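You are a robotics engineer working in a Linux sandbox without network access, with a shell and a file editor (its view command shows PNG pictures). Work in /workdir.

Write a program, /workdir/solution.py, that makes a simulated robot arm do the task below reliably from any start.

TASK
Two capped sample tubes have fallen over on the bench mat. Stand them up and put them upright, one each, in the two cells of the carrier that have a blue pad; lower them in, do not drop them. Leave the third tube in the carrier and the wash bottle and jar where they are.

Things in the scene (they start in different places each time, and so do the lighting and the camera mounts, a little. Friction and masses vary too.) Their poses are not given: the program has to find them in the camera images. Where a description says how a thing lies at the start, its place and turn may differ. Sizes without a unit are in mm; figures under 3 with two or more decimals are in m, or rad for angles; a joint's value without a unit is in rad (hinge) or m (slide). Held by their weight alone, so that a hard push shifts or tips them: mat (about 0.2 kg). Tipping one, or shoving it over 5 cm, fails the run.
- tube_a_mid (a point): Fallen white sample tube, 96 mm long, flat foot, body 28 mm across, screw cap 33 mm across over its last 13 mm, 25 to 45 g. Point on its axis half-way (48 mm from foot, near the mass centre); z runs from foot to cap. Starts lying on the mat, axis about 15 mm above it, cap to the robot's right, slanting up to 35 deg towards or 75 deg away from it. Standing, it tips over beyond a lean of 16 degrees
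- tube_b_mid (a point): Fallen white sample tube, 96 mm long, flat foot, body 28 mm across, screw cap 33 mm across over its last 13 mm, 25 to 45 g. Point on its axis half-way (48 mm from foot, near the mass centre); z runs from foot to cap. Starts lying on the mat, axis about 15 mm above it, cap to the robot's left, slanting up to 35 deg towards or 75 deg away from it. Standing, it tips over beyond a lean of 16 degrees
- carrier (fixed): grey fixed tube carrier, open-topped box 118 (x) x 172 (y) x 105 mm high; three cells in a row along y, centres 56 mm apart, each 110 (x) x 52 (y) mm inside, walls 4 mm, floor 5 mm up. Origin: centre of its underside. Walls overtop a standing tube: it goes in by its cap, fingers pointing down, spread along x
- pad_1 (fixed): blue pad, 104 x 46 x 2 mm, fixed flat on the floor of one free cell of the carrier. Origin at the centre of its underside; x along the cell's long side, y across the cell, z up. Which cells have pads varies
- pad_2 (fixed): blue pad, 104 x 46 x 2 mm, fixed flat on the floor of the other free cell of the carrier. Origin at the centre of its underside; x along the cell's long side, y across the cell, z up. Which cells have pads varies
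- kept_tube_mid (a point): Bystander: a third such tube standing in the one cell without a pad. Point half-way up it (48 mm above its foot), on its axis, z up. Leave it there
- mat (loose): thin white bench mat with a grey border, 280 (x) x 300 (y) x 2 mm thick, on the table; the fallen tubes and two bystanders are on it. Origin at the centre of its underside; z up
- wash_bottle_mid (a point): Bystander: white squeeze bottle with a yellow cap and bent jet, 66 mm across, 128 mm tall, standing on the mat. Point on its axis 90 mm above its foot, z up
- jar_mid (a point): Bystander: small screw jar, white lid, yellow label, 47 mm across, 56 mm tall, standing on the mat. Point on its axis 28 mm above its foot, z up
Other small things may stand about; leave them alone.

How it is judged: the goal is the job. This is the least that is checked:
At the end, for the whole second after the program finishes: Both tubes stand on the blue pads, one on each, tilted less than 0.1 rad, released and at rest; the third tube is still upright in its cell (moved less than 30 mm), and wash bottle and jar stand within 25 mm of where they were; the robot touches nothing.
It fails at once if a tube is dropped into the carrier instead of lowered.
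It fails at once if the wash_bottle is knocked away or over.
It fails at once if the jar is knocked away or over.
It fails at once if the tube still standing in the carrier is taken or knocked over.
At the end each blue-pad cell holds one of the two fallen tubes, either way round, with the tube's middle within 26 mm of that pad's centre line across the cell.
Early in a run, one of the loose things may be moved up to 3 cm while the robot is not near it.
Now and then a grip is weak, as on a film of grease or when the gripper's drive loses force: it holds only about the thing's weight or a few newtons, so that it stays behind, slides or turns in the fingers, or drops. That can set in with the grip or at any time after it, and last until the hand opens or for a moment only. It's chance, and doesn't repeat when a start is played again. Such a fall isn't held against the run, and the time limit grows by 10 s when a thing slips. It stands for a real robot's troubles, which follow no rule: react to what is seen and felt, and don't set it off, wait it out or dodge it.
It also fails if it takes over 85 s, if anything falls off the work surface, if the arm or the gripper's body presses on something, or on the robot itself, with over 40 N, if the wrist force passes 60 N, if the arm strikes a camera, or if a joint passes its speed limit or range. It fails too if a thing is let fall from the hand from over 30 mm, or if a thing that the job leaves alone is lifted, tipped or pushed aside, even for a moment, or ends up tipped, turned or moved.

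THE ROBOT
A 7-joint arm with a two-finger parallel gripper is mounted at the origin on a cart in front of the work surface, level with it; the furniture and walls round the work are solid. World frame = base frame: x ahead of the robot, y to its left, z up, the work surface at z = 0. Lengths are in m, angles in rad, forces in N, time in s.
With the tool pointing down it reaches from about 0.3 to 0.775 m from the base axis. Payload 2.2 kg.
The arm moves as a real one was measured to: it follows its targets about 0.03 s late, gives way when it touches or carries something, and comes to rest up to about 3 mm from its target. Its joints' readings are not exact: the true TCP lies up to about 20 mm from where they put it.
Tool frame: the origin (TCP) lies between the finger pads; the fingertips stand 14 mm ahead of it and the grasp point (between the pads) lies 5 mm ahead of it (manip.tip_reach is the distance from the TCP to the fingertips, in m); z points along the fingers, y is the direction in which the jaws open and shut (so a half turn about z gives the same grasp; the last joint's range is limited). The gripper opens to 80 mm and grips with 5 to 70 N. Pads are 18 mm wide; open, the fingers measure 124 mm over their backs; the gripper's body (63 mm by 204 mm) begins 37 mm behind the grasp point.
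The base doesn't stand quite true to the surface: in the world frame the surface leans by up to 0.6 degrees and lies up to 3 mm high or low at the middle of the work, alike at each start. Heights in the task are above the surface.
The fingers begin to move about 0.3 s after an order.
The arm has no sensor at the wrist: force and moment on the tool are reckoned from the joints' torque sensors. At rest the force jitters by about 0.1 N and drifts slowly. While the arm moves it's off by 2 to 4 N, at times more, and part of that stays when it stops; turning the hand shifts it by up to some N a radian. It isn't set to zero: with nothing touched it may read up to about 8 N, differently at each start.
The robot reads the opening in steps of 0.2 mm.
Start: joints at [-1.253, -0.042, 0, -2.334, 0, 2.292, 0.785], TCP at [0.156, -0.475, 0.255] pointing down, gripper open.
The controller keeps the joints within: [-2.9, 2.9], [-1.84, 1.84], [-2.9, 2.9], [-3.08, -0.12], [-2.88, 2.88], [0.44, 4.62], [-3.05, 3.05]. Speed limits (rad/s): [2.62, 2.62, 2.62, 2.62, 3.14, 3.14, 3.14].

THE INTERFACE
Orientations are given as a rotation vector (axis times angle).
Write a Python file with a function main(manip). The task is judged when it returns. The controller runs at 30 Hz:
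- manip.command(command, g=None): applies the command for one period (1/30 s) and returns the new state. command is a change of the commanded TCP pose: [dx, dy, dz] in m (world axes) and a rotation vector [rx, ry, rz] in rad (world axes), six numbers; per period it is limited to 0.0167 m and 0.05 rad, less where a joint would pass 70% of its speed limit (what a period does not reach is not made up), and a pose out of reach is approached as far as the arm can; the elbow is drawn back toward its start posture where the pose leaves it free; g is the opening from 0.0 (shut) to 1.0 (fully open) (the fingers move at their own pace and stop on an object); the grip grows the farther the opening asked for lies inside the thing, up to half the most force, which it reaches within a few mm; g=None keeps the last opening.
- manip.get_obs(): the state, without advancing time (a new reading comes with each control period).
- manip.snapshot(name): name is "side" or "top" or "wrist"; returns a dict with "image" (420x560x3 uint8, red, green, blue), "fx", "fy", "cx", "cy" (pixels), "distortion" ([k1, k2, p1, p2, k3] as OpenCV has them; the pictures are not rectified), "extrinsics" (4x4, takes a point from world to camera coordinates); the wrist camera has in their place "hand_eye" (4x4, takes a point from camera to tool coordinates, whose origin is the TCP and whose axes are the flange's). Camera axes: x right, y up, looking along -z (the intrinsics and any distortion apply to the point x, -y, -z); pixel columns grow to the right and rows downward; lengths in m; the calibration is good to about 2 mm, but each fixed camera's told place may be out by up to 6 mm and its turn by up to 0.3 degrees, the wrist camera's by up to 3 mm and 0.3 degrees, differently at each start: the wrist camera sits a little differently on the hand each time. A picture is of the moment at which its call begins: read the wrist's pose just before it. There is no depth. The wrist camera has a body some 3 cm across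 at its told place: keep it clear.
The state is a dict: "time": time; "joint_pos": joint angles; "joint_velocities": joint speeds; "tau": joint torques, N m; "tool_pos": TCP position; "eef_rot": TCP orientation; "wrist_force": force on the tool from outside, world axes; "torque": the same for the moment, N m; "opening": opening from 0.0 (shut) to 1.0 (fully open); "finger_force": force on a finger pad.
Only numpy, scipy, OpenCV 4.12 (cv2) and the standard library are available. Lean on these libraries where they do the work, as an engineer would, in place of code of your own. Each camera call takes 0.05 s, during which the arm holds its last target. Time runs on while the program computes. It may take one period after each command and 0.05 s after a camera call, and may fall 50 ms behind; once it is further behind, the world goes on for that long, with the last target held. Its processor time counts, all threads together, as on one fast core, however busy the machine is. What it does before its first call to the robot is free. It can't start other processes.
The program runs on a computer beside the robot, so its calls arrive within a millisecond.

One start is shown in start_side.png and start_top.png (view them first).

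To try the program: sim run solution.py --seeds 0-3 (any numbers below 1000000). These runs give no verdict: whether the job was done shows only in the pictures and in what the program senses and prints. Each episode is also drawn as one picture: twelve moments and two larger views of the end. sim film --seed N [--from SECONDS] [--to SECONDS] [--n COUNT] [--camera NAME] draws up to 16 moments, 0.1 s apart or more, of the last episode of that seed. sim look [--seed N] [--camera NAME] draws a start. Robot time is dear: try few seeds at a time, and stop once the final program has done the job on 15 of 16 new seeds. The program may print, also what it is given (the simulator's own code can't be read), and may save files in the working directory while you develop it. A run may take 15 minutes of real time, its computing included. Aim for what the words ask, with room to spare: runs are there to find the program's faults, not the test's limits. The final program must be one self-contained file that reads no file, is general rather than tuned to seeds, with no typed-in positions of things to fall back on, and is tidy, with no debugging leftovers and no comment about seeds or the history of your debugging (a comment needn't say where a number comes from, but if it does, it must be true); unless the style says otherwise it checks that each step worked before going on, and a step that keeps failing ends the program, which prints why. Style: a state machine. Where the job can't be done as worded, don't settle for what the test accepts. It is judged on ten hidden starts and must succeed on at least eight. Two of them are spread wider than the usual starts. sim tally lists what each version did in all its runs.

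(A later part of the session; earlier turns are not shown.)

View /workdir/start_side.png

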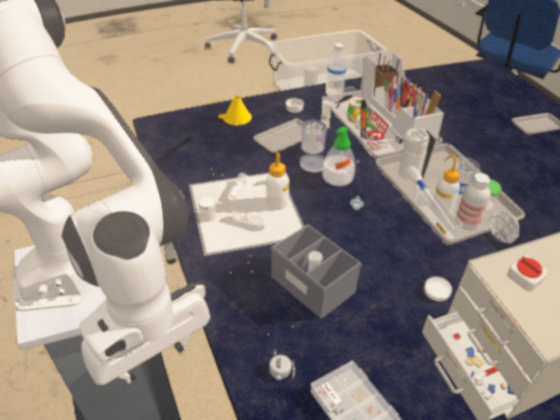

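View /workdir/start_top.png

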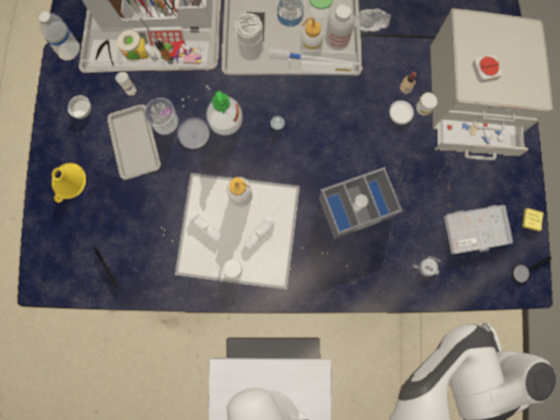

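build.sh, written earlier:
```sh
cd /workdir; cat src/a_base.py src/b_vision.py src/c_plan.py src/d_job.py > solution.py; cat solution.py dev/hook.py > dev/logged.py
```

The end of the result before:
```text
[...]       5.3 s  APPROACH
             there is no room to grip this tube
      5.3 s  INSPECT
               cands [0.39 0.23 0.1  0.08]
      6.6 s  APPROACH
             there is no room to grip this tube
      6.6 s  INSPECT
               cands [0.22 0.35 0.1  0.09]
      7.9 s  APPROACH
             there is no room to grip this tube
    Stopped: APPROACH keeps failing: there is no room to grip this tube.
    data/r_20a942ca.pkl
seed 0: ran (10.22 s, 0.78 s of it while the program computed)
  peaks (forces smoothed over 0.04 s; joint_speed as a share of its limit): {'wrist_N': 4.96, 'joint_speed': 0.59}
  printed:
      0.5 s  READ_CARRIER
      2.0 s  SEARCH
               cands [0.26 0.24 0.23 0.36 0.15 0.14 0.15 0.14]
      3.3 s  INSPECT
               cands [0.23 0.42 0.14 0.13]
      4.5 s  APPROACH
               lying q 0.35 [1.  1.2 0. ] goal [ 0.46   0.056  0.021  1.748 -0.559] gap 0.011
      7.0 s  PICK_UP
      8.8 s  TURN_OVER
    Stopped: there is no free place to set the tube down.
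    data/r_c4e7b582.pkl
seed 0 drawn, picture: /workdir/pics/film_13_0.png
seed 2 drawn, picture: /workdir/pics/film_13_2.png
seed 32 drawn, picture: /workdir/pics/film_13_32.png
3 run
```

```bash
cd /workdir; sed -i 's/def td(s,hand,speed)/def td(s,hand)/; s/_td(s,hand,speed)/_td(s,hand)/; s/traceback.print_exc(); //' dev/hook.py; wc -l src/*; cat > dev/replay.py <<'E'
import sys,pickle
for f in('solution.py','dev/draw.py'): exec(open(f).read())
np.set_printoptions(precision=2,suppress=True,linewidth=190)
class M:
    def __init__(s,R): s.S=list(R['shots']); s.o=dict(s.S[0][1]); s.T=link_frames(s.o['joint_pos'])[7]
    def get_obs(s): return s.o if len(s.S)>=len(R['shots'])-3 and s.o['time']==0 else s.S[0][1]
    def snapshot(s,n): return s.S.pop(0)[2]
    def command(s,c,g):
        s.T[:3,3]+=c[:3]; s.T[:3,:3]=Rotation.from_rotvec(c[3:]).as_matrix()@s.T[:3,:3]
        s.o=dict(s.o,joint_pos=follow(s.o['joint_pos'],s.T,PERIOD),time=s.o['time']+PERIOD,opening=max(g,.36),finger_force=35); return s.o
R=pickle.load(open(sys.argv[1],'rb'))
g0=Planner.gaps
def gaps(s,p,shape):
    g=g0(s,p,shape)
    if sys._getframe(1).f_code.co_name==sys.argv[2]:
        for i in range(min(g.shape[1],14)):
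            bad=(p.joints[:,i]<SAFE_JOINTS[0]).any(0)*-1+(p.joints[:,i]>SAFE_JOINTS[1]).any(0)
            print(p.hands[-1,i],bad,'%.3f %.3f'%(g[:,i].min(),s.hand_gap(p.hands[:,i],shape).min()),g[:,i].argmin(),len(g),p.joints[-1,i],'%.1f'%p.times[-1,i])
        print()
    return g
Planner.gaps=gaps
J=Job(M(R));J.MAX_SETBACKS=2
try: J.run()
except (Abort,IndexError) as e: print(e)
cv2.imwrite(sys.argv[3],np.hstack([R['shots'][0][2]['image'][...,::-1],R['shots'][4][2]['image'][...,::-1],cv2.resize(cv2.applyColorMap(((J.obstacles.maps==0).sum(0)[::-1,::-1]*8).astype(np.uint8),cv2.COLORMAP_JET),(653,420))]))
E
python3 dev/replay.py data/r_20a942ca.pkl grasp pics/m.png; python3 dev/replay.py data/r_c4e7b582.pkl set_down pics/m2.png
```

View /workdir/pics/m.png

```text
  165 src/a_base.py
  447 src/b_vision.py
  298 src/c_plan.py
  476 src/d_job.py
 1386 total
  0.0 s  READ_CARRIER
  2.0 s  SEARCH
  3.2 s  INSPECT
  4.2 s  APPROACH
[0.45 0.22 0.02 1.12 0.56] [0 0 0 0 0 0 0] 0.000 0.000 66 67 [ 0.37  0.66  0.18 -1.96 -0.47  2.07  0.55] 2.0
[ 0.45  0.22  0.02  4.26 -0.56] [0 0 0 0 0 0 0] 0.000 0.000 66 67 [ 0.56  0.65 -0.01 -1.97 -0.33  2.11 -2.68] 4.1
[0.45 0.22 0.02 1.12 0.45] [0 0 0 0 0 0 0] 0.000 0.000 66 67 [ 0.35  0.61  0.18 -2.05 -0.45  2.21  0.52] 1.9
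[ 0.45  0.22  0.02  4.26 -0.45] [0 0 0 0 0 0 0] 0.000 0.000 66 67 [ 0.54  0.6  -0.02 -2.06 -0.31  2.25 -2.71] 4.1
[0.45 0.22 0.02 1.12 0.33] [0 0 0 0 0 0 0] 0.000 0.000 66 67 [ 0.33  0.56  0.16 -2.14 -0.41  2.38  0.49] 1.8
[ 0.45  0.22  0.02  4.26 -0.33] [0 0 0 0 0 0 0] 0.000 0.000 66 67 [ 0.53  0.55 -0.03 -2.15 -0.26  2.41 -2.76] 4.1
[0.45 0.22 0.02 1.12 0.21] [0 0 0 0 0 0 0] 0.000 0.000 66 67 [ 0.32  0.53  0.14 -2.22 -0.36  2.55  0.43] 1.8
[ 0.45  0.22  0.02  4.26 -0.21] [ 0  0  0  0  0  0 -1] -1.000 0.000 0 67 [ 0.52  0.52 -0.04 -2.23 -0.2   2.57 -2.82] 4.1
[0.45 0.22 0.02 1.12 0.09] [0 0 0 0 0 0 0] -0.005 0.000 66 67 [ 0.32  0.5   0.11 -2.3  -0.27  2.72  0.34] 1.8
[ 0.45  0.22  0.02  4.26 -0.09] [ 0  0  0  0  0  0 -1] -1.000 0.000 0 67 [ 0.51  0.5  -0.05 -2.3  -0.08  2.73 -2.94] 4.1
[0.45 0.21 0.02 1.12 0.21] [0 0 0 0 0 0 0] 0.000 0.000 66 67 [ 0.31  0.51  0.13 -2.26 -0.37  2.57  0.42] 1.8
[ 0.45  0.21  0.02  4.26 -0.21] [ 0  0  0  0  0  0 -1] -1.000 0.000 0 67 [ 0.51  0.5  -0.05 -2.27 -0.2   2.59 -2.84] 4.1
[0.45 0.21 0.02 1.12 0.35] [0 0 0 0 0 0 0] 0.000 0.000 66 67 [ 0.33  0.55  0.16 -2.15 -0.42  2.37  0.49] 1.8
[ 0.45  0.21  0.02  4.26 -0.35] [0 0 0 0 0 0 0] 0.000 0.000 66 67 [ 0.53  0.55 -0.04 -2.16 -0.28  2.4  -2.75] 4.1

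         there is no room to grip this tube
  4.2 s  INSPECT
  5.3 s  APPROACH
[ 0.5   0.06  0.02 -0.54  0.56] [0 0 0 0 0 0 0] 0.000 0.000 52 57 [-0.13  0.67  0.17 -1.96  0.22  2.12  1.19] 1.7
[ 0.5   0.06  0.02  2.6  -0.56] [0 0 0 0 0 0 0] 0.000 0.000 52 57 [ 0.14  0.66 -0.11 -1.94  0.42  2.08 -2.08] 3.5
[ 0.5   0.06  0.02 -0.54  0.45] [0 0 0 0 0 0 0] 0.000 0.000 52 57 [-0.12  0.62  0.18 -2.04  0.18  2.26  1.22] 1.6
[ 0.5   0.06  0.02  2.6  -0.45] [0 0 0 0 0 0 0] 0.000 0.000 52 57 [ 0.14  0.61 -0.09 -2.03  0.38  2.22 -2.05] 3.5
[ 0.5   0.06  0.02 -0.54  0.33] [0 0 0 0 0 0 0] 0.000 0.000 52 57 [-0.12  0.57  0.19 -2.13  0.12  2.41  1.28] 1.5
[ 0.5   0.06  0.02  2.6  -0.33] [0 0 0 0 0 0 0] 0.000 0.000 52 57 [ 0.15  0.57 -0.06 -2.12  0.33  2.38 -2.01] 3.4
[ 0.5   0.06  0.02 -0.54  0.21] [0 0 0 0 0 0 0] 0.000 0.000 53 57 [-0.1   0.54  0.19 -2.21  0.04  2.57  1.36] 1.4
[ 0.5   0.06  0.02  2.6  -0.21] [0 0 0 0 0 0 0] -0.002 0.000 56 57 [ 0.15  0.53 -0.04 -2.21  0.27  2.55 -1.94] 3.4
[ 0.5   0.06  0.02 -0.54  0.09] [0 0 0 0 0 0 0] -0.031 0.000 56 57 [-0.09  0.52  0.18 -2.28 -0.09  2.72  1.48] 1.3
[ 0.5   0.06  0.02  2.6  -0.09] [0 0 0 0 0 0 0] -0.030 0.000 56 57 [ 0.16  0.51 -0.03 -2.28  0.17  2.71 -1.85] 3.4
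[ 0.49  0.07  0.02 -0.54  0.21] [0 0 0 0 0 0 0] -0.022 0.000 56 57 [-0.09  0.52  0.19 -2.25  0.05  2.59  1.36] 1.4
[ 0.49  0.07  0.02  2.6  -0.21] [0 0 0 0 0 0 0] -0.010 0.000 56 57 [ 0.17  0.51 -0.05 -2.24  0.29  2.57 -1.94] 3.4
[ 0.5   0.07  0.02 -0.54  0.35] [0 0 0 0 0 0 0] 0.000 0.000 52 57 [-0.11  0.56  0.19 -2.15  0.14  2.41  1.27] 1.5
[ 0.5   0.07  0.02  2.6  -0.35] [0 0 0 0 0 0 0] 0.000 0.000 52 57 [ 0.16  0.56 -0.07 -2.14  0.35  2.38 -2.02] 3.5

         there is no room to grip this tube
APPROACH keeps failing: there is no room to grip this tube
  0.0 s  READ_CARRIER
  2.0 s  SEARCH
  3.3 s  INSPECT
  4.5 s  APPROACH
  7.0 s  PICK_UP
         the hand met an obstacle
  6.1 s  RECOVER
  6.9 s  SEARCH
list index out of range
```

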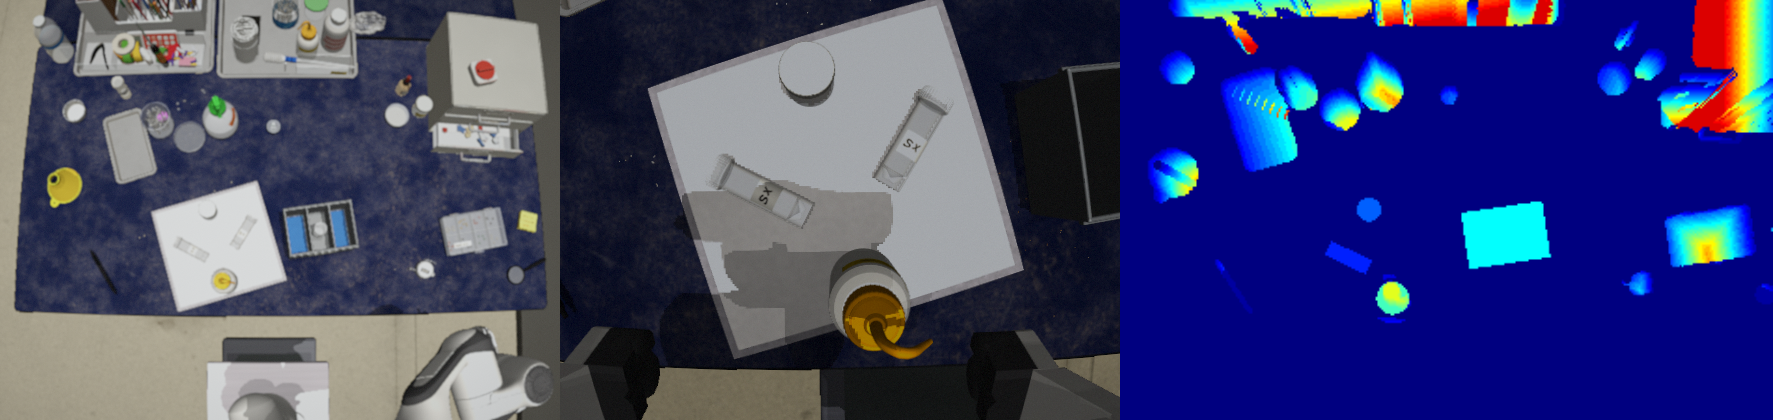

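```bash
cd /workdir; python3 - <<'E'
import sys;sys.path.insert(0,'dev');from ed import F
f=F('c_plan.py')
f.cut("        options = [(lean","        hands = np.array(hands)\n",'''        options = [*product((45, 35, 25, 15, 5, -10), [0.040]),  # lean (deg), place along the tube
                   *product((32, 25, 15, 5, -10, -25), [0.013]), *product((20, 10, 0), [0.002]),
                   *product((0, -15, -30, -45), (-0.018, -0.035))]
        shape, hands, costs = self.shape(PICK_OPENING), [], []
        for (lean, along), side in product(options, (1, -1)):
            hand = hand_pose(tube.mid + along * tube.axis + GRIP_ABOVE_AXIS * UP,
                             tube.yaw + (side < 0) * np.pi, side * np.radians(lean))
            held = tube.seen_from(hand_frame(hand))
            clear_of_palm = held_points(held)[:, 2].min() > -0.029
            if clear_of_palm and apply(hand_frame(hand), shape[shape[:, 2] < -0.03])[:, 2].min() > BENCH_GAP:
                hands.append(hand)
                costs.append(0.035 * (45 - lean) + 8 * (not self.can_stand(held)))
''')
f.r("gap = self.gaps(paths, self.shape(PICK_OPENING)).min(0)","gap = self.gaps(paths, shape).min(0)")
f.cut("    def upright_room","    def grasp",'''    def can_stand(self, held):
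        """Whether the hand stays clear of the bench when the held tube stands on it."""
        lowest = ((self.shape(PICK_OPENING) - held.mid) @ held.axis).min() + TUBE_HALF
        return lowest > BENCH_GAP and abs(held.upright_pitch) < 1.5

''').w()
F('d_job.py').r("self.planner.upright_room(self.held) >= BENCH_GAP","self.planner.can_stand(self.held)").r("self.arm.grip(2 * BODY_RADIUS)","self.arm.grip()").r("self.arm.grip(2 * CAP_RADIUS)","self.arm.grip()").r("def grip(self, width)","def grip(self)").r("something about that wide, firmly","something as wide as a tube, firmly").r("width - 0.005 < self.opening < width + 0.003","BODY_RADIUS - 0.002 < self.opening / 2 < CAP_RADIUS + 0.001").r("Grips the lying tube by its body","Grips the lying tube").r("on the tube's body","on the tube").w()
F('a_base.py').r("gripped across its body,","gripped with the hand leaning over its cap,").w()
E
sh dev/build.sh
cat > dev/synth.py <<'E'
import sys,pickle,io,contextlib,os
os.environ['OMP_NUM_THREADS']=os.environ['OPENBLAS_NUM_THREADS']='1'
exec(open('solution.py').read())
np.set_printoptions(precision=2,suppress=True,linewidth=190)
R=pickle.load(open('data/r_20a942ca.pkl','rb'));S={n:s for n,o,s in R['shots'][:3]}
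top=View(S['top']);M0,C0=find_mat(top),find_carrier(top)
_O=Obstacles.__init__;Obstacles.__init__=lambda s,t,d,m,c:_O(s,t,d,M0,C0)
class W: pass
def layout(seed):
    r=np.random.default_rng(seed);u=r.uniform
    while 1:
        W.mat=np.array([u(.44,.59),u(-.02,.27),u(-.48,.48)]);W.car=np.array([u(.4,.66),u(-.35,-.12),u(-.47,.47)])
        P=apply(flat_frame(W.car),lattice(np.linspace(-.059,.059,9),np.linspace(-.086,.086,9),[0]))
        if inside(P,W.mat,MAT_HALF+.01).any() or np.hypot(*W.car[:2])>.7: continue
        f=lambda *p:apply(flat_frame(W.mat),np.array([p]))[0];s=r.choice([-1,1])
        W.bottle=f(s*u(.095,.108),u(-.015,.015),.12);W.jar=f(-s*u(.095,.108),u(-.015,.015),.058)
        W.tubes=[]
        for k in(-1,1):
            yaw=k*np.radians(90-u(-10,50))+W.mat[2]
            W.tubes.append(Tube(f(u(-.045,.02),k*u(.07,.095),.0175),unit(heading(yaw)+LYING_SLOPE*UP),.4))
        if min(np.linalg.norm((t.mid+h*t.axis-o)[:2])-rad for t in W.tubes for h in np.linspace(-.048,.048,7) for o,rad in((W.jar,.0235),(W.bottle,.033)))>.03: return
find_mat=lambda v:W.mat;find_carrier=lambda v:W.car;find_padded_cells=lambda v,c:[-1,1]
Calibration.update=lambda *a:True
def loc(s,v,m):
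    s.bottle,s.jar=W.bottle,W.jar;s.jet=W.bottle*[1,1,0]+lattice(np.linspace(-.02,.02,9),np.linspace(-.05,.02,18),np.arange(.13,.18,.01));return True
Obstacles.locate_bystanders=loc
near=lambda p:sorted(W.tubes,key=lambda t:np.linalg.norm(t.mid[:2]-p[:2]))
find_lying_tubes=lambda v,m,c,h,n:[t for t in near(c) if t.axis[2]<.5]
fit_lying_tube=lambda v,m,y:near(m)[0]
def fit_standing_tube(v,m):
    t=near(m.mean(0))[0];return Tube(t.mid.copy(),UP,.5*(np.linalg.norm(t.mid-m.mean(0))<.03))
fit_held_tube=lambda v,g,*a:Tube(g.mid,g.axis,.4)
class M:
    def __init__(s): s.o=dict(R['shots'][0][1],wrist_force=np.zeros(3)); s.T=link_frames(s.o['joint_pos'])[7];s.h=None;s.g=[1]*9;s.picks=0
    def get_obs(s): return s.o
    def snapshot(s,n): s.o['time']+=.15; return S[n]
    def command(s,c,g):
        s.T[:3,3]+=c[:3]; s.T[:3,:3]=Rotation.from_rotvec(c[3:]).as_matrix()@s.T[:3,:3];s.g.append(g);g=s.g.pop(0);F=0
        w=s.o['opening'];w=max(w+np.clip(g-w,-.04,.04),.36)
        if w==.36 and s.h is None: t=near(s.T[:3,3])[0];s.h=(t,t.seen_from(s.T));s.picks+=1
        if w>.36 and s.h:
            t=s.h[0];s.h=None
            if t.axis[2]<.5: t.mid[2]=.0165
        if s.h:
            t=s.h[1].seen_from(np.linalg.inv(s.T));s.h[0].mid,s.h[0].axis=t.mid,t.axis
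            F=2500*max(0,(.048 if t.axis[2]>.5 else .0155)+.002*inside(t.mid,W.mat,MAT_HALF)+.007*inside(t.mid,W.car,CARRIER_HALF)-t.mid[2])
        s.o=dict(s.o,joint_pos=follow(s.o['joint_pos'],s.T,PERIOD),time=s.o['time']+PERIOD,opening=w,finger_force=35,wrist_force=F*UP); return s.o
def one(seed):
    layout(seed);m=M();out=io.StringIO();G=[]
    def gr(s,*a):
        p=g1(s,*a)
        if p: G.append('(%d %d gap%d)'%(np.degrees(p[1][4]),1e3*(p[1][:3]-a[2].mid)@a[2].axis,1e3*s.hand_gap(p[1],s.shape(PICK_OPENING))))
        else: G.append('none')
        return p
    Planner.grasp=gr
    with contextlib.redirect_stdout(out): main(m)
    return seed,round(m.o['time'],1),m.picks,' '.join(G),out.getvalue()
g1=Planner.grasp
if len(sys.argv)>3:
    g0=Planner.gaps
    def gaps(s,p,shape):
        g=g0(s,p,shape)
        if sys._getframe(1).f_code.co_name==sys.argv[3]:
            for i in range(min(g.shape[1],int(sys.argv[2]))):
                bad=(p.joints[:,i]<SAFE_JOINTS[0]).any(0)*-1+(p.joints[:,i]>SAFE_JOINTS[1]).any(0)
                print(p.hands[-1,i],bad,'%.3f %.3f'%(g[:,i].min(),s.hand_gap(p.hands[:,i],shape).min()),g[:,i].argmin(),len(g),p.joints[-1,i],'%.1f'%p.times[-1,i])
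            print()
        return g
    Planner.gaps=gaps;print(*one(int(sys.argv[1])));print(W.mat,W.car,W.bottle,W.jar,W.tubes)
else:
    from multiprocessing import Pool
    rs=Pool(4).map(one,range(int(sys.argv[1]),int(sys.argv[2])))
    for r in rs:
        if len(rs)<=60 or 'Done' not in r[4] or r[1]>62: print(*r[:4],r[4].splitlines()[-1][:80].replace('Done: both tubes stand on the blue pads.','ok'))
    print('ok',sum('Done' in r[4] for r in rs),len(rs),np.percentile([r[1] for r in rs if 'Done' in r[4]],[10,50,90,100]))
E
time python3 dev/synth.py 0 60
```

```text
0 46.1 4 (32 13 gap38) (35 40 gap58) ok
1 7.7 1 (10 2 gap14) Stopped: there is no free place to set the tube down.
2 46.4 4 (5 13 gap24) (35 40 gap78) ok
3 29.5 3 (35 40 gap16) (32 13 gap32) Stopped: there is no free place to set the tube down.
4 51.1 5 (32 13 gap42) (0 -34 gap21) (32 13 gap61) ok
5 28.0 2 none (-45 40 gap84) none none none none Stopped: APPROACH keeps failing: there is no room to grip this tube.
6 43.5 4 (-45 40 gap78) (35 40 gap28) ok
7 44.5 4 (-45 40 gap86) (32 13 gap25) ok
8 7.8 1 (14 40 gap12) Stopped: there is no free place to set the tube down.
9 28.3 2 (-45 40 gap55) none none none none Stopped: APPROACH keeps failing: there is no room to grip this tube.
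10 32.9 2 none (10 2 gap34) none none none none Stopped: APPROACH keeps failing: there is no room to grip this tube.
11 45.2 4 (35 40 gap56) (35 40 gap77) ok
12 10.0 1 (-45 40 gap28) Stopped: there is no free place to set the tube down.
13 44.4 4 (-35 40 gap38) (32 13 gap48) ok
14 46.2 4 (25 40 gap47) (-14 40 gap16) ok
15 9.7 1 none (-45 40 gap24) Stopped: there is no free place to set the tube down.
16 30.8 3 (25 40 gap24) (-14 40 gap14) Stopped: there is no free place to set the tube down.
17 45.8 4 (32 13 gap25) (14 13 gap28) ok
18 8.2 1 (14 40 gap8) Stopped: there is no free place to set the tube down.
19 7.9 1 (5 40 gap12) Stopped: there is no free place to set the tube down.
20 41.9 4 (-35 40 gap59) (32 13 gap43) ok
21 39.0 3 (-25 40 gap16) (35 40 gap42) Stopped: GRIP_CAP has no free way to where it must go.
22 28.2 2 none (-45 40 gap64) none none none none Stopped: APPROACH keeps failing: there is no room to grip this tube.
23 14.3 1 none (35 40 gap53) Stopped: GRIP_CAP has no free way to where it must go.
24 28.3 2 none (-14 40 gap35) none none none none Stopped: APPROACH keeps failing: there is no room to grip this tube.
25 42.4 4 (35 40 gap95) (-25 40 gap28) ok
26 28.2 2 (35 40 gap72) none none none none Stopped: APPROACH keeps failing: there is no room to grip this tube.
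27 44.2 4 (35 40 gap42) (35 40 gap83) ok
28 31.2 2 none (5 13 gap19) none none none none Stopped: APPROACH keeps failing: there is no room to grip this tube.
29 43.1 4 (35 40 gap83) (35 40 gap61) ok
30 30.1 3 (35 40 gap76) (-32 13 gap14) Stopped: there is no free place to set the tube down.
31 47.0 4 (35 40 gap64) (35 40 gap39) ok
32 46.0 4 (35 40 gap48) (-14 40 gap44) ok
33 45.9 4 (25 13 gap39) (35 40 gap104) ok
34 30.6 3 (35 40 gap56) (25 40 gap8) Stopped: there is no free place to set the tube down.
35 45.0 4 (35 40 gap39) (35 40 gap48) ok
36 28.1 2 (35 40 gap80) none none none none Stopped: APPROACH keeps failing: there is no room to grip this tube.
37 29.6 2 (-45 40 gap77) none none none none Stopped: APPROACH keeps failing: there is no room to grip this tube.
38 7.6 1 (14 13 gap12) Stopped: there is no free place to set the tube down.
39 45.0 4 (-35 40 gap39) (25 13 gap32) ok
40 44.8 4 (35 40 gap73) (35 40 gap87) ok
41 9.3 1 (-45 40 gap11) Stopped: there is no free place to set the tube down.
42 61.4 6 (35 40 gap61) (-14 -34 gap16) (10 2 gap16) (20 2 gap31) ok
43 43.9 4 (35 40 gap72) (-45 40 gap25) ok
44 8.8 1 (35 40 gap32) Stopped: there is no free place to set the tube down.
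45 8.4 1 (35 40 gap8) Stopped: there is no free place to set the tube down.
46 7.9 1 (5 13 gap8) Stopped: there is no free place to set the tube down.
47 29.0 3 (5 40 gap16) (35 40 gap21) Stopped: there is no free place to set the tube down.
48 8.7 1 (-32 13 gap41) Stopped: there is no free place to set the tube down.
49 28.5 2 none (-32 13 gap37) none none none none Stopped: APPROACH keeps failing: there is no room to grip this tube.
50 44.3 4 (-35 40 gap28) (35 40 gap72) ok
51 44.7 4 (-45 40 gap73) (32 13 gap30) ok
52 28.4 3 (-32 13 gap53) (14 13 gap8) Stopped: there is no free place to set the tube down.
53 39.3 4 (-14 -34 gap14) (20 2 gap30) (5 40 gap8) Stopped: there is no free place to set the tube down.
54 44.3 4 (35 40 gap48) (-14 40 gap26) ok
55 45.3 4 (5 13 gap20) (-45 40 gap94) ok
56 44.0 4 (35 40 gap52) (-45 40 gap59) ok
57 45.1 4 (25 40 gap43) (35 40 gap39) ok
58 44.8 4 (32 13 gap55) (20 2 gap31) ok
59 45.0 4 (10 2 gap28) (-45 40 gap31) ok
ok 29 60 [43.42 45.   46.52 61.4 ]

real	0m17.127s
user	1m0.007s
sys	0m1.456s
```

```bash
cd /workdir; time (for s in $(seq 40 139); do p=$(sim look --seed $s --camera top | awk '{print $2}'); mv $p data/top/look_$s.png; done)
cat > dev/lay.py <<'E'
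import pickle
for f in('solution.py','dev/draw.py'): exec(open(f).read())
np.set_printoptions(precision=0,suppress=True,linewidth=190)
s=pickle.load(open('data/p0.pkl','rb'))[0][3];L={};ims=[];st=[]
for i in range(140):
    im=cv2.imread(f'data/top/look_{i}.png');s['image']=im[...,::-1].copy();v=View(s)
    mat,car=find_mat(v),find_carrier(v);b=find_bottle(v,mat)
    if car is None or b is None: print(i,'MISS');continue
    G=level_grid((*mat[:2],.018),.22,.002);g=v.sample(v.brightness,G);ok=inside(G,mat,MAT_HALF-.016)&(np.linalg.norm((G-b)[...,:2],axis=-1)>.045)
    d=(np.clip(np.median(g[ok])-g-.02,0,.06)*ok).astype('f4');Y=np.radians(np.arange(0,180,3))
    S=sweep(d,Y,lambda a,_:box_mean(a,47,15)-box_mean(a,55,29));T=[]
    for k in range(2):
        p,q=best_place(S,G,Y);S[:,np.linalg.norm(G[...,:2]-p[:2],axis=-1)<.07]=0;T.append((p,q))
    T.sort(key=lambda t:t[0][1]);T[0][0][2]-=np.pi
    c=level_grid((*(2*mat[:2]-b[:2]),.058),.04,.002).reshape(-1,3);j=c[circle_score(v,v.edge_field(.6),c,.0235).argmax()]
    loc=[(t[0][:2]-mat[:2])@flat_frame(mat)[:2,:2] for t in T]
    good=min(t[1] for t in T)>.018 and loc[0][1]<-.05 and loc[1][1]>.05 and max(abs(l[0]) for l in loc)<.07
    if good:
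        L[i]=(mat,car,b,j,[t[0] for t in T]);st.append(np.r_[mat*[1e3,1e3,57],car*[1e3,1e3,57],loc[0]*1e3,loc[1]*1e3,90+np.degrees(T[0][0][2]-mat[2]),90-np.degrees(T[1][0][2]-mat[2])])
        for p,q in T: line(im,v,[np.r_[p[:2],.018]+h*heading(p[2]) for h in(-.048,.048)],(255,0,255))
        line(im,v,j+.0235*RING,(0,0,255))
    line(im,v,box_corners(car,CARRIER_HALF,.105)[[1,3,7,5]],(0,255,0),True);line(im,v,box_corners(mat,MAT_HALF,0)[[1,3,7,5]],(0,255,0),True)
    ims.append(cv2.resize(im[120:315,110:440],None,fx=.6,fy=.6,interpolation=cv2.INTER_AREA))
print(len(L));print(np.percentile(st,[0,5,50,95,100],axis=0));pickle.dump(L,open('data/layouts.pkl','wb'));montage(ims[40:],10,'pics/m.png')
E
python3 dev/lay.py
python3 - <<'E'
import sys;sys.path.insert(0,'dev');from ed import F
f=F('c_plan.py')
f.r('''            gap = self.gaps(paths, shape).min(0)
            total''','''            gap = self.gaps(paths, shape)[paths.arrivals[2]:].min(0)
            total''')
f.r("    reachable: np.ndarray\n","    reachable: np.ndarray  # per path\n    arrivals: list  # the sample at each waypoint\n").r("    reachable = np.ones(count, bool)","    reachable, arrivals = np.ones(count, bool), [0]").r("        miss = diff","        arrivals.append(len(hands) - 1)\n        miss = diff").r("np.array(times), reachable)","np.array(times), reachable, arrivals)")
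f.r("shape[shape[:, 2] < -0.05]).min(0)","shape[shape[:, 2] < -0.03])[paths.arrivals[2]:].min(0)")
f.w()
s=open('dev/synth.py').read()
s=s.replace("def layout(seed):\n","""LAY=pickle.load(open('data/layouts.pkl','rb'))
def layout(seed):
    if seed in LAY:
        W.mat,W.car,W.bottle,W.jar,T=LAY[seed];W.tubes=[Tube(np.r_[p[:2],.0175],unit(heading(p[2])+LYING_SLOPE*UP),.4) for p in T];return
""").replace("range(int(sys.argv[1]),int(sys.argv[2])))","[i for i in range(int(sys.argv[1]),int(sys.argv[2])) if i in LAY or i>=1000])").replace("r[1]>62","r[1]>54")
open('dev/synth.py','w').write(s)
E
sh dev/build.sh; python3 dev/synth.py 0 140
```

View /workdir/pics/m.png

```text
21 MISS
34 MISS
35 MISS
42 MISS
54 MISS
58 MISS
83 MISS
93 MISS
100 MISS
115 MISS
122 MISS
125 MISS
96
[[ 430.   -5.  -38.  386. -362.  -24.  -56.  -93.  -65.   59.  -18.  -19.]
 [ 449.   29.  -24.  405. -337.  -22.  -48.  -91.  -60.   67.  -13.  -16.]
 [ 490.  110.    0.  527. -245.    0.  -14.  -81.  -34.   81.   24.   13.]
 [ 571.  236.   20.  614. -161.   20.   13.  -58.    2.   88.   52.   49.]
 [ 600.  260.   28.  656. -122.   22.   23.  -54.   11.   90.   57.   54.]]
Still running in the background as job /tmp/bash_jobs.1000/a41687c13ae2 (pid 2064).

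real	4m8.959s
user	0m2.603s
sys	0m0.695s
```

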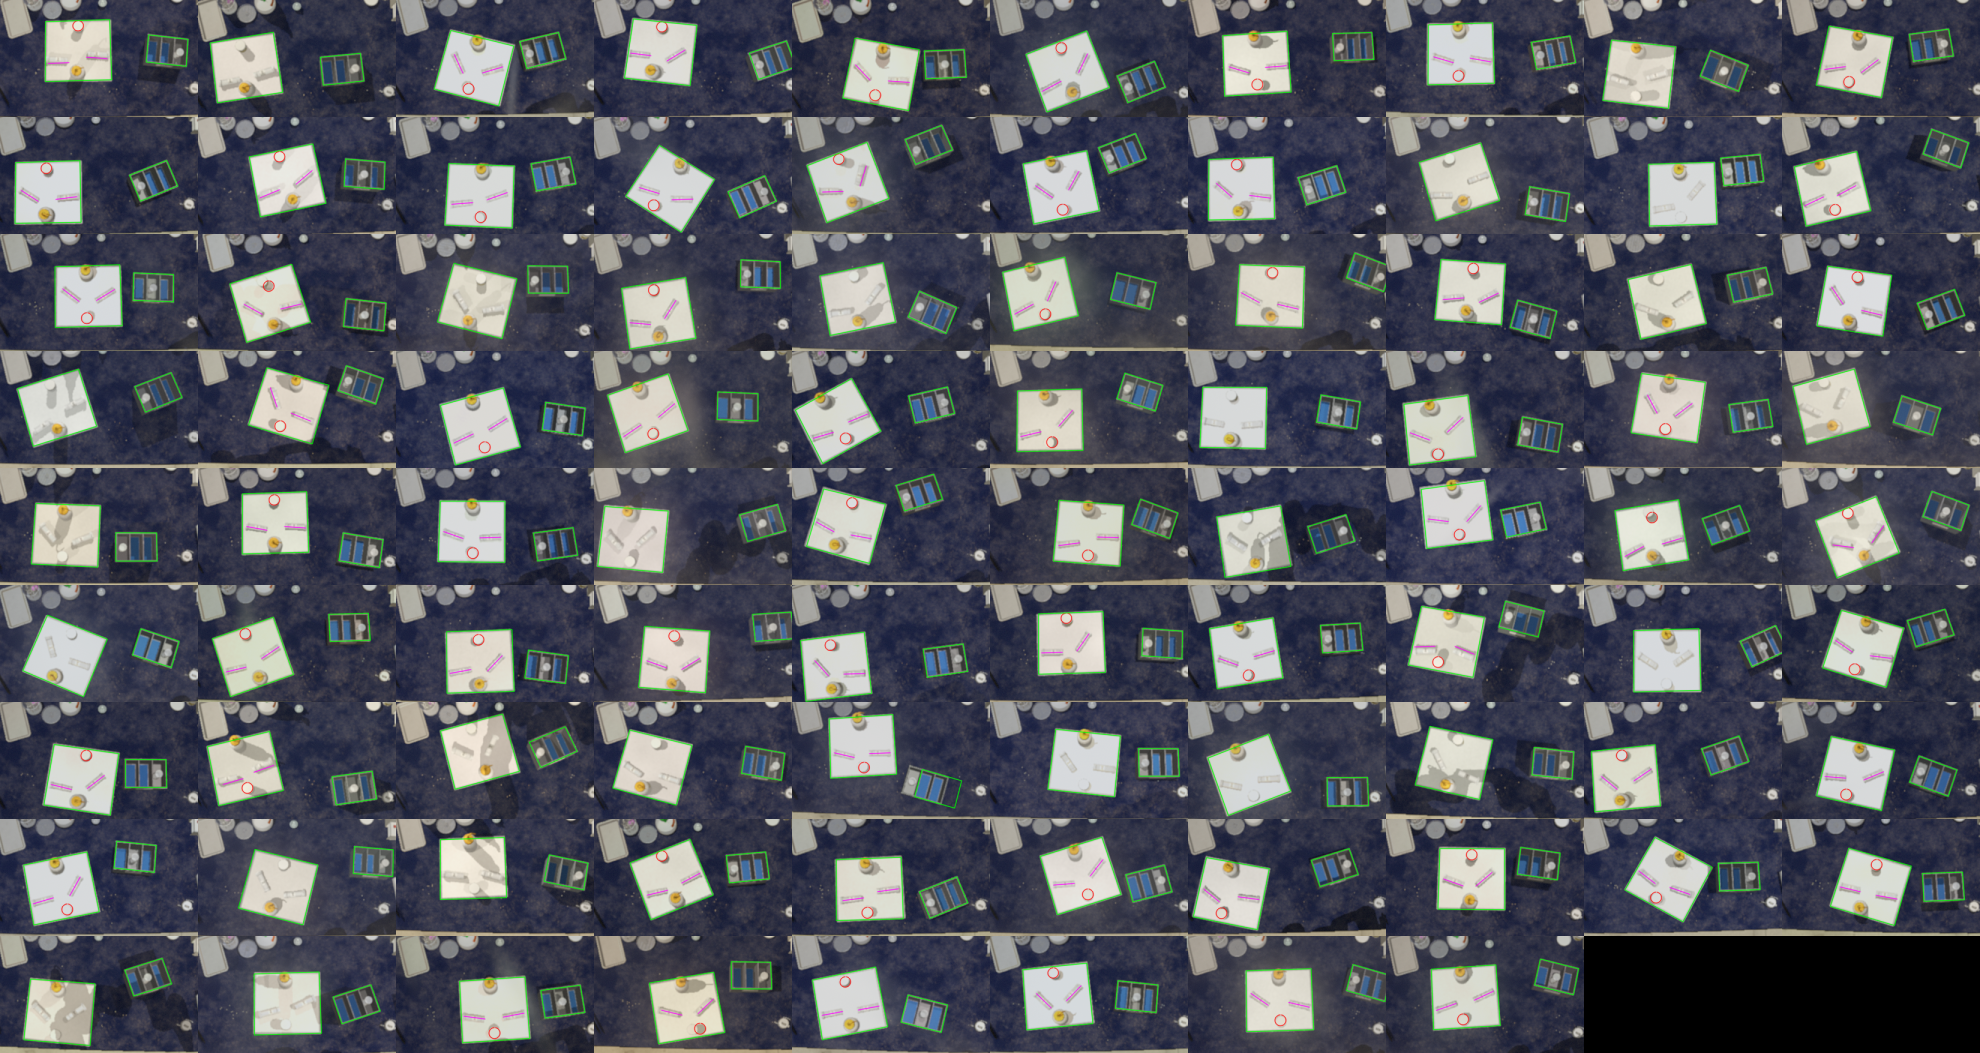

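```bash
cd /workdir; kill -- -$(cat /tmp/bash_jobs.1000/a41687c13ae2/pid); python3 - <<'E'
s=open('dev/synth.py').read()
s=s.replace("    def command(s,c,g):\n","    def command(s,c,g):\n        if s.o['time']>100: raise Abort('TIMEOUT')\n")
open('dev/synth.py','w').write(s)
E
timeout 300 python3 dev/synth.py 0 140
cat > dev/t7.py <<'E'
import pickle
for f in('solution.py','dev/draw.py'): exec(open(f).read())
s=pickle.load(open('data/p0.pkl','rb'))[0][3];ims=[]
bp=best_place
def best_place(*a):
    global Q;p,Q=bp(*a);return p,Q
qs=[]
for i in range(140):
    im=cv2.imread(f'data/top/look_{i}.png');s['image']=im[...,::-1].copy();v=View(s)
    mat=find_mat(v);qm=Q;car=find_carrier(v);b=find_bottle(v,mat);qs.append((qm,Q))
    if car is None or b is None or len(find_padded_cells(v,car))!=2 or Q<.08:
        print(i,car,b,Q,car is not None and find_padded_cells(v,car))
    line(im,v,box_corners(car,CARRIER_HALF,.105)[[1,3,7,5]],(0,255,0),True);u=v.project(np.r_[car[:2],.1]).astype(int);ims.append(im[u[1]-50:u[1]+50,u[0]-65:u[0]+65])
print(np.min(qs,0));montage(ims,14,'pics/m.png')
E
timeout 200 python3 dev/t7.py
```

View /workdir/pics/m.png

```text
1 29.2 2 none (35 40 gap71) none none none none Stopped: APPROACH keeps failing: there is no room to grip this tube.
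2 31.4 3 none (32 13 gap48) (-29 -34 gap14) Stopped: there is no free place to set the tube down.
3 65.2 6 none (0 -34 gap8) (20 2 gap44) (29 -34 gap8) (-25 40 gap24) ok
9 30.0 2 none (35 40 gap88) none none none none Stopped: APPROACH keeps failing: there is no room to grip this tube.
18 29.4 2 none (32 13 gap56) none none none none Stopped: APPROACH keeps failing: there is no room to grip this tube.
19 28.9 2 none (5 40 gap29) none none none none Stopped: APPROACH keeps failing: there is no room to grip this tube.
22 28.6 2 none (35 40 gap88) none none none none Stopped: APPROACH keeps failing: there is no room to grip this tube.
26 29.6 2 none (35 40 gap84) none none none none Stopped: APPROACH keeps failing: there is no room to grip this tube.
27 13.2 1 (35 40 gap36) Stopped: GRIP_CAP has no free way to where it must go.
31 29.7 2 none (35 40 gap83) none none none none Stopped: APPROACH keeps failing: there is no room to grip this tube.
32 27.0 2 (35 40 gap29) none none none none Stopped: APPROACH keeps failing: there is no room to grip this tube.
38 15.0 1 (-45 40 gap24) Stopped: there is no free place to set the tube down.
41 26.8 3 (-14 -34 gap8) (20 2 gap43) Stopped: CARRY has no free way to where it must go.
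43 28.0 2 none (35 40 gap12) none none none none Stopped: APPROACH keeps failing: there is no room to grip this tube.
46 19.9 2 (0 -34 gap12) (20 2 gap41) Stopped: GRIP_CAP has no free way to where it must go.
53 100.0 12 (0 -34 gap8) (10 2 gap20) (10 2 gap28) (20 2 gap43) (20 2 gap43) (20 2 gap43) (20 2 gap43) (20 2 gap43) (20 2 gap43) (20 2 gap43) (20 2 gap43) (20 2 gap43) Stopped: TIMEOUT.
60 29.8 2 (35 40 gap69) none none none none Stopped: APPROACH keeps failing: there is no room to grip this tube.
61 7.7 0 none none none none Stopped: APPROACH keeps failing: there is no room to grip this tube.
62 28.4 2 none (-32 13 gap40) none none none none Stopped: APPROACH keeps failing: there is no room to grip this tube.
66 7.3 0 none none none none Stopped: APPROACH keeps failing: there is no room to grip this tube.
69 29.6 2 none (35 40 gap92) none none none none Stopped: APPROACH keeps failing: there is no room to grip this tube.
71 100.0 13 (0 -34 gap8) (10 2 gap23) (10 2 gap36) (10 2 gap36) (10 2 gap36) (10 2 gap36) (10 2 gap36) (10 2 gap36) (10 2 gap36) (10 2 gap36) (10 2 gap36) (10 2 gap36) (10 2 gap36) Stopped: TIMEOUT.
75 28.0 2 none (-35 40 gap53) none none none none Stopped: APPROACH keeps failing: there is no room to grip this tube.
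80 35.7 3 (25 40 gap34) (32 13 gap61) Stopped: GRIP_CAP has no free way to where it must go.
81 29.6 2 none (35 40 gap69) none none none none Stopped: APPROACH keeps failing: there is no room to grip this tube.
85 8.3 1 none (-29 -17 gap8) Stopped: there is no free place to set the tube down.
92 56.5 5 (10 2 gap28) (32 13 gap43) (35 40 gap84) ok
101 28.9 2 none (35 40 gap80) none none none none Stopped: APPROACH keeps failing: there is no room to grip this tube.
103 28.8 2 none (-45 40 gap66) none none none none Stopped: APPROACH keeps failing: there is no room to grip this tube.
104 28.6 2 none (35 40 gap75) none none none none Stopped: APPROACH keeps failing: there is no room to grip this tube.
106 8.1 1 (-32 13 gap39) Stopped: there is no free place to set the tube down.
109 29.0 2 none (35 40 gap82) none none none none Stopped: APPROACH keeps failing: there is no room to grip this tube.
113 7.9 1 (-32 13 gap47) Stopped: there is no free place to set the tube down.
118 30.1 2 none (35 40 gap55) none none none none Stopped: APPROACH keeps failing: there is no room to grip this tube.
120 100.0 12 (0 -34 gap8) (10 2 gap42) (10 2 gap42) (10 2 gap42) (10 2 gap42) (10 2 gap42) (10 2 gap42) (10 2 gap42) (10 2 gap42) (10 2 gap42) (10 2 gap42) (10 2 gap42) (10 2 gap42) Stopped: TIMEOUT.
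124 56.3 5 (35 40 gap72) (10 2 gap35) (32 13 gap61) ok
129 27.4 2 none (35 40 gap71) none none none none Stopped: APPROACH keeps failing: there is no room to grip this tube.
137 14.5 1 none (35 40 gap28) Stopped: GRIP_CAP has no free way to where it must go.
ok 61 96 [43.4 44.7 48.6 65.2]
21 [ 0.512      -0.26       -0.34906585] None 0.152493 [0, 1]
34 [ 0.544      -0.228       0.31415927] None 0.11048822 [-1, 1]
35 [ 0.556      -0.31        0.27925268] None 0.120749295 [-1, 1]
42 [ 0.506      -0.194       0.17453293] None 0.15996969 [-1, 1]
54 [ 0.54       -0.348      -0.31415927] None 0.12924862 [-1, 1]
58 [ 0.636      -0.2        -0.31415927] None 0.12867816 [0, 1]
83 [ 0.564      -0.328      -0.10471976] None 0.112363786 [-1, 0]
93 [ 0.55       -0.282      -0.06981317] None 0.12720828 [-1, 1]
100 [ 0.568      -0.284       0.31415927] None 0.14247745 [-1, 1]
111 [ 0.562      -0.256       0.38397244] [0.46933333 0.03333333 0.12      ] 0.07740754 [-1, 0]
115 [ 0.516      -0.334      -0.10471976] None 0.1289315 [-1, 1]
122 [ 0.466      -0.244      -0.34906585] None 0.14201093 [-1, 0]
125 [ 0.606     -0.288      0.2443461] None 0.121081375 [-1, 1]
[0.62011236 0.07740754]
```

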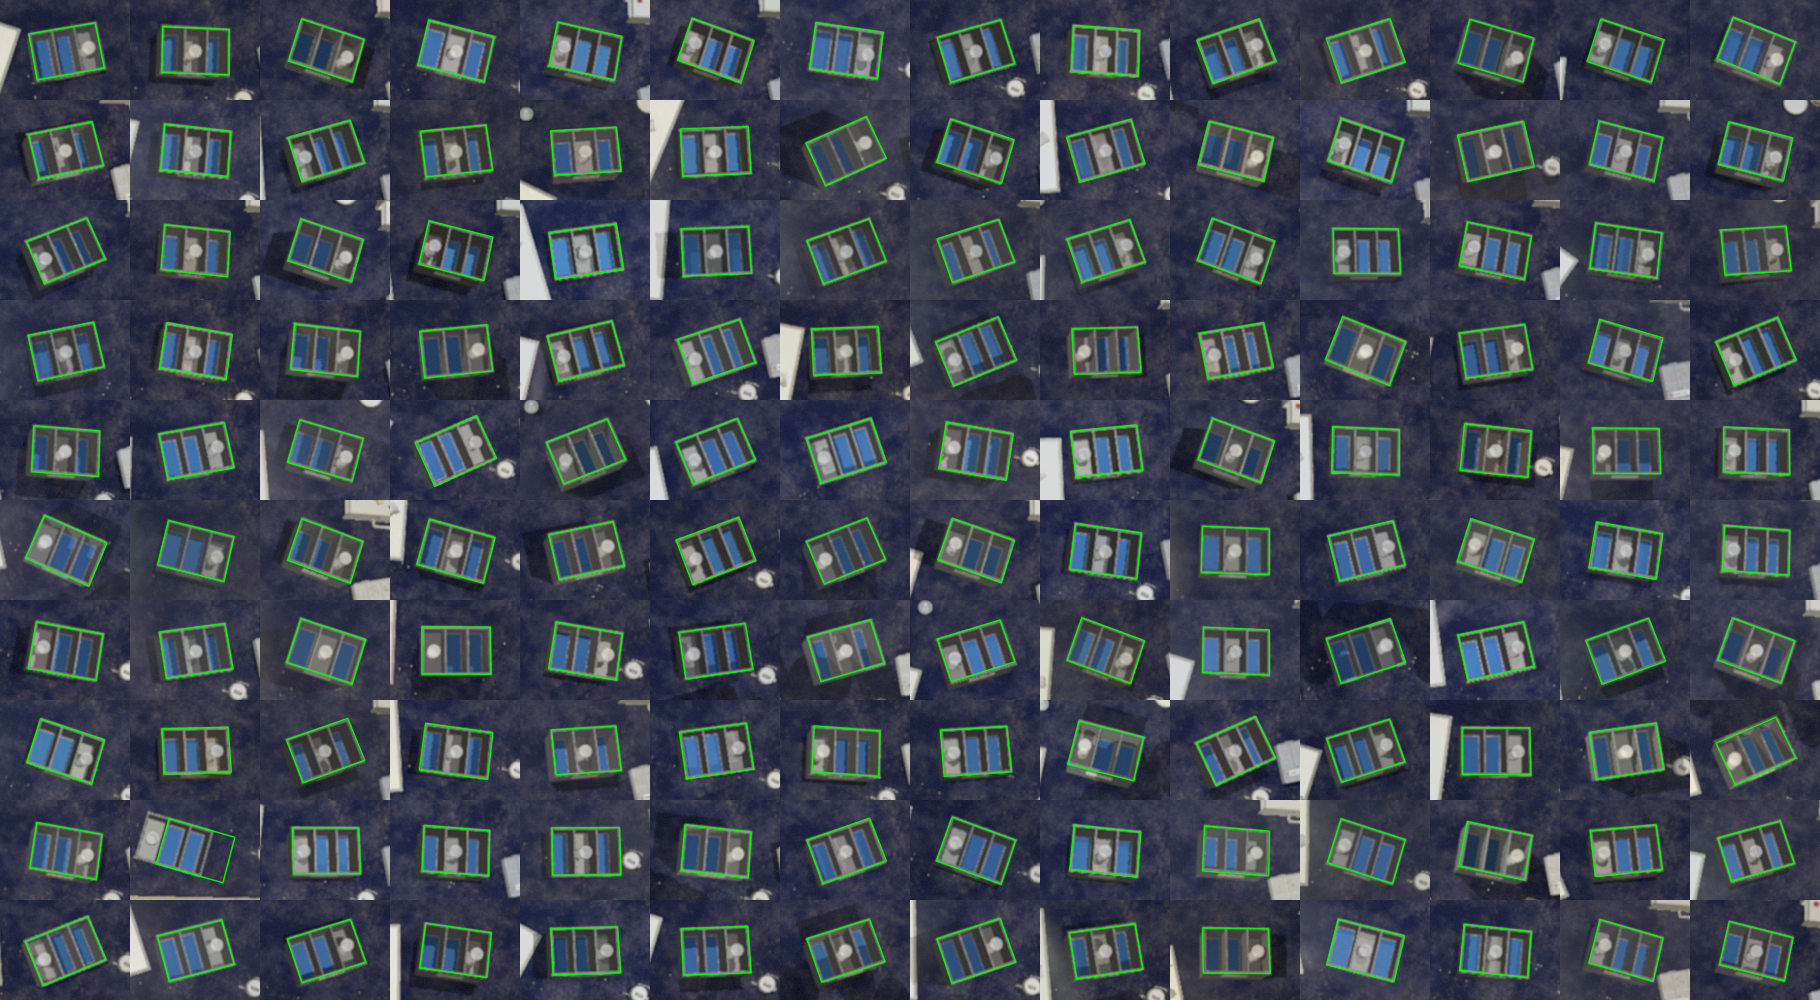

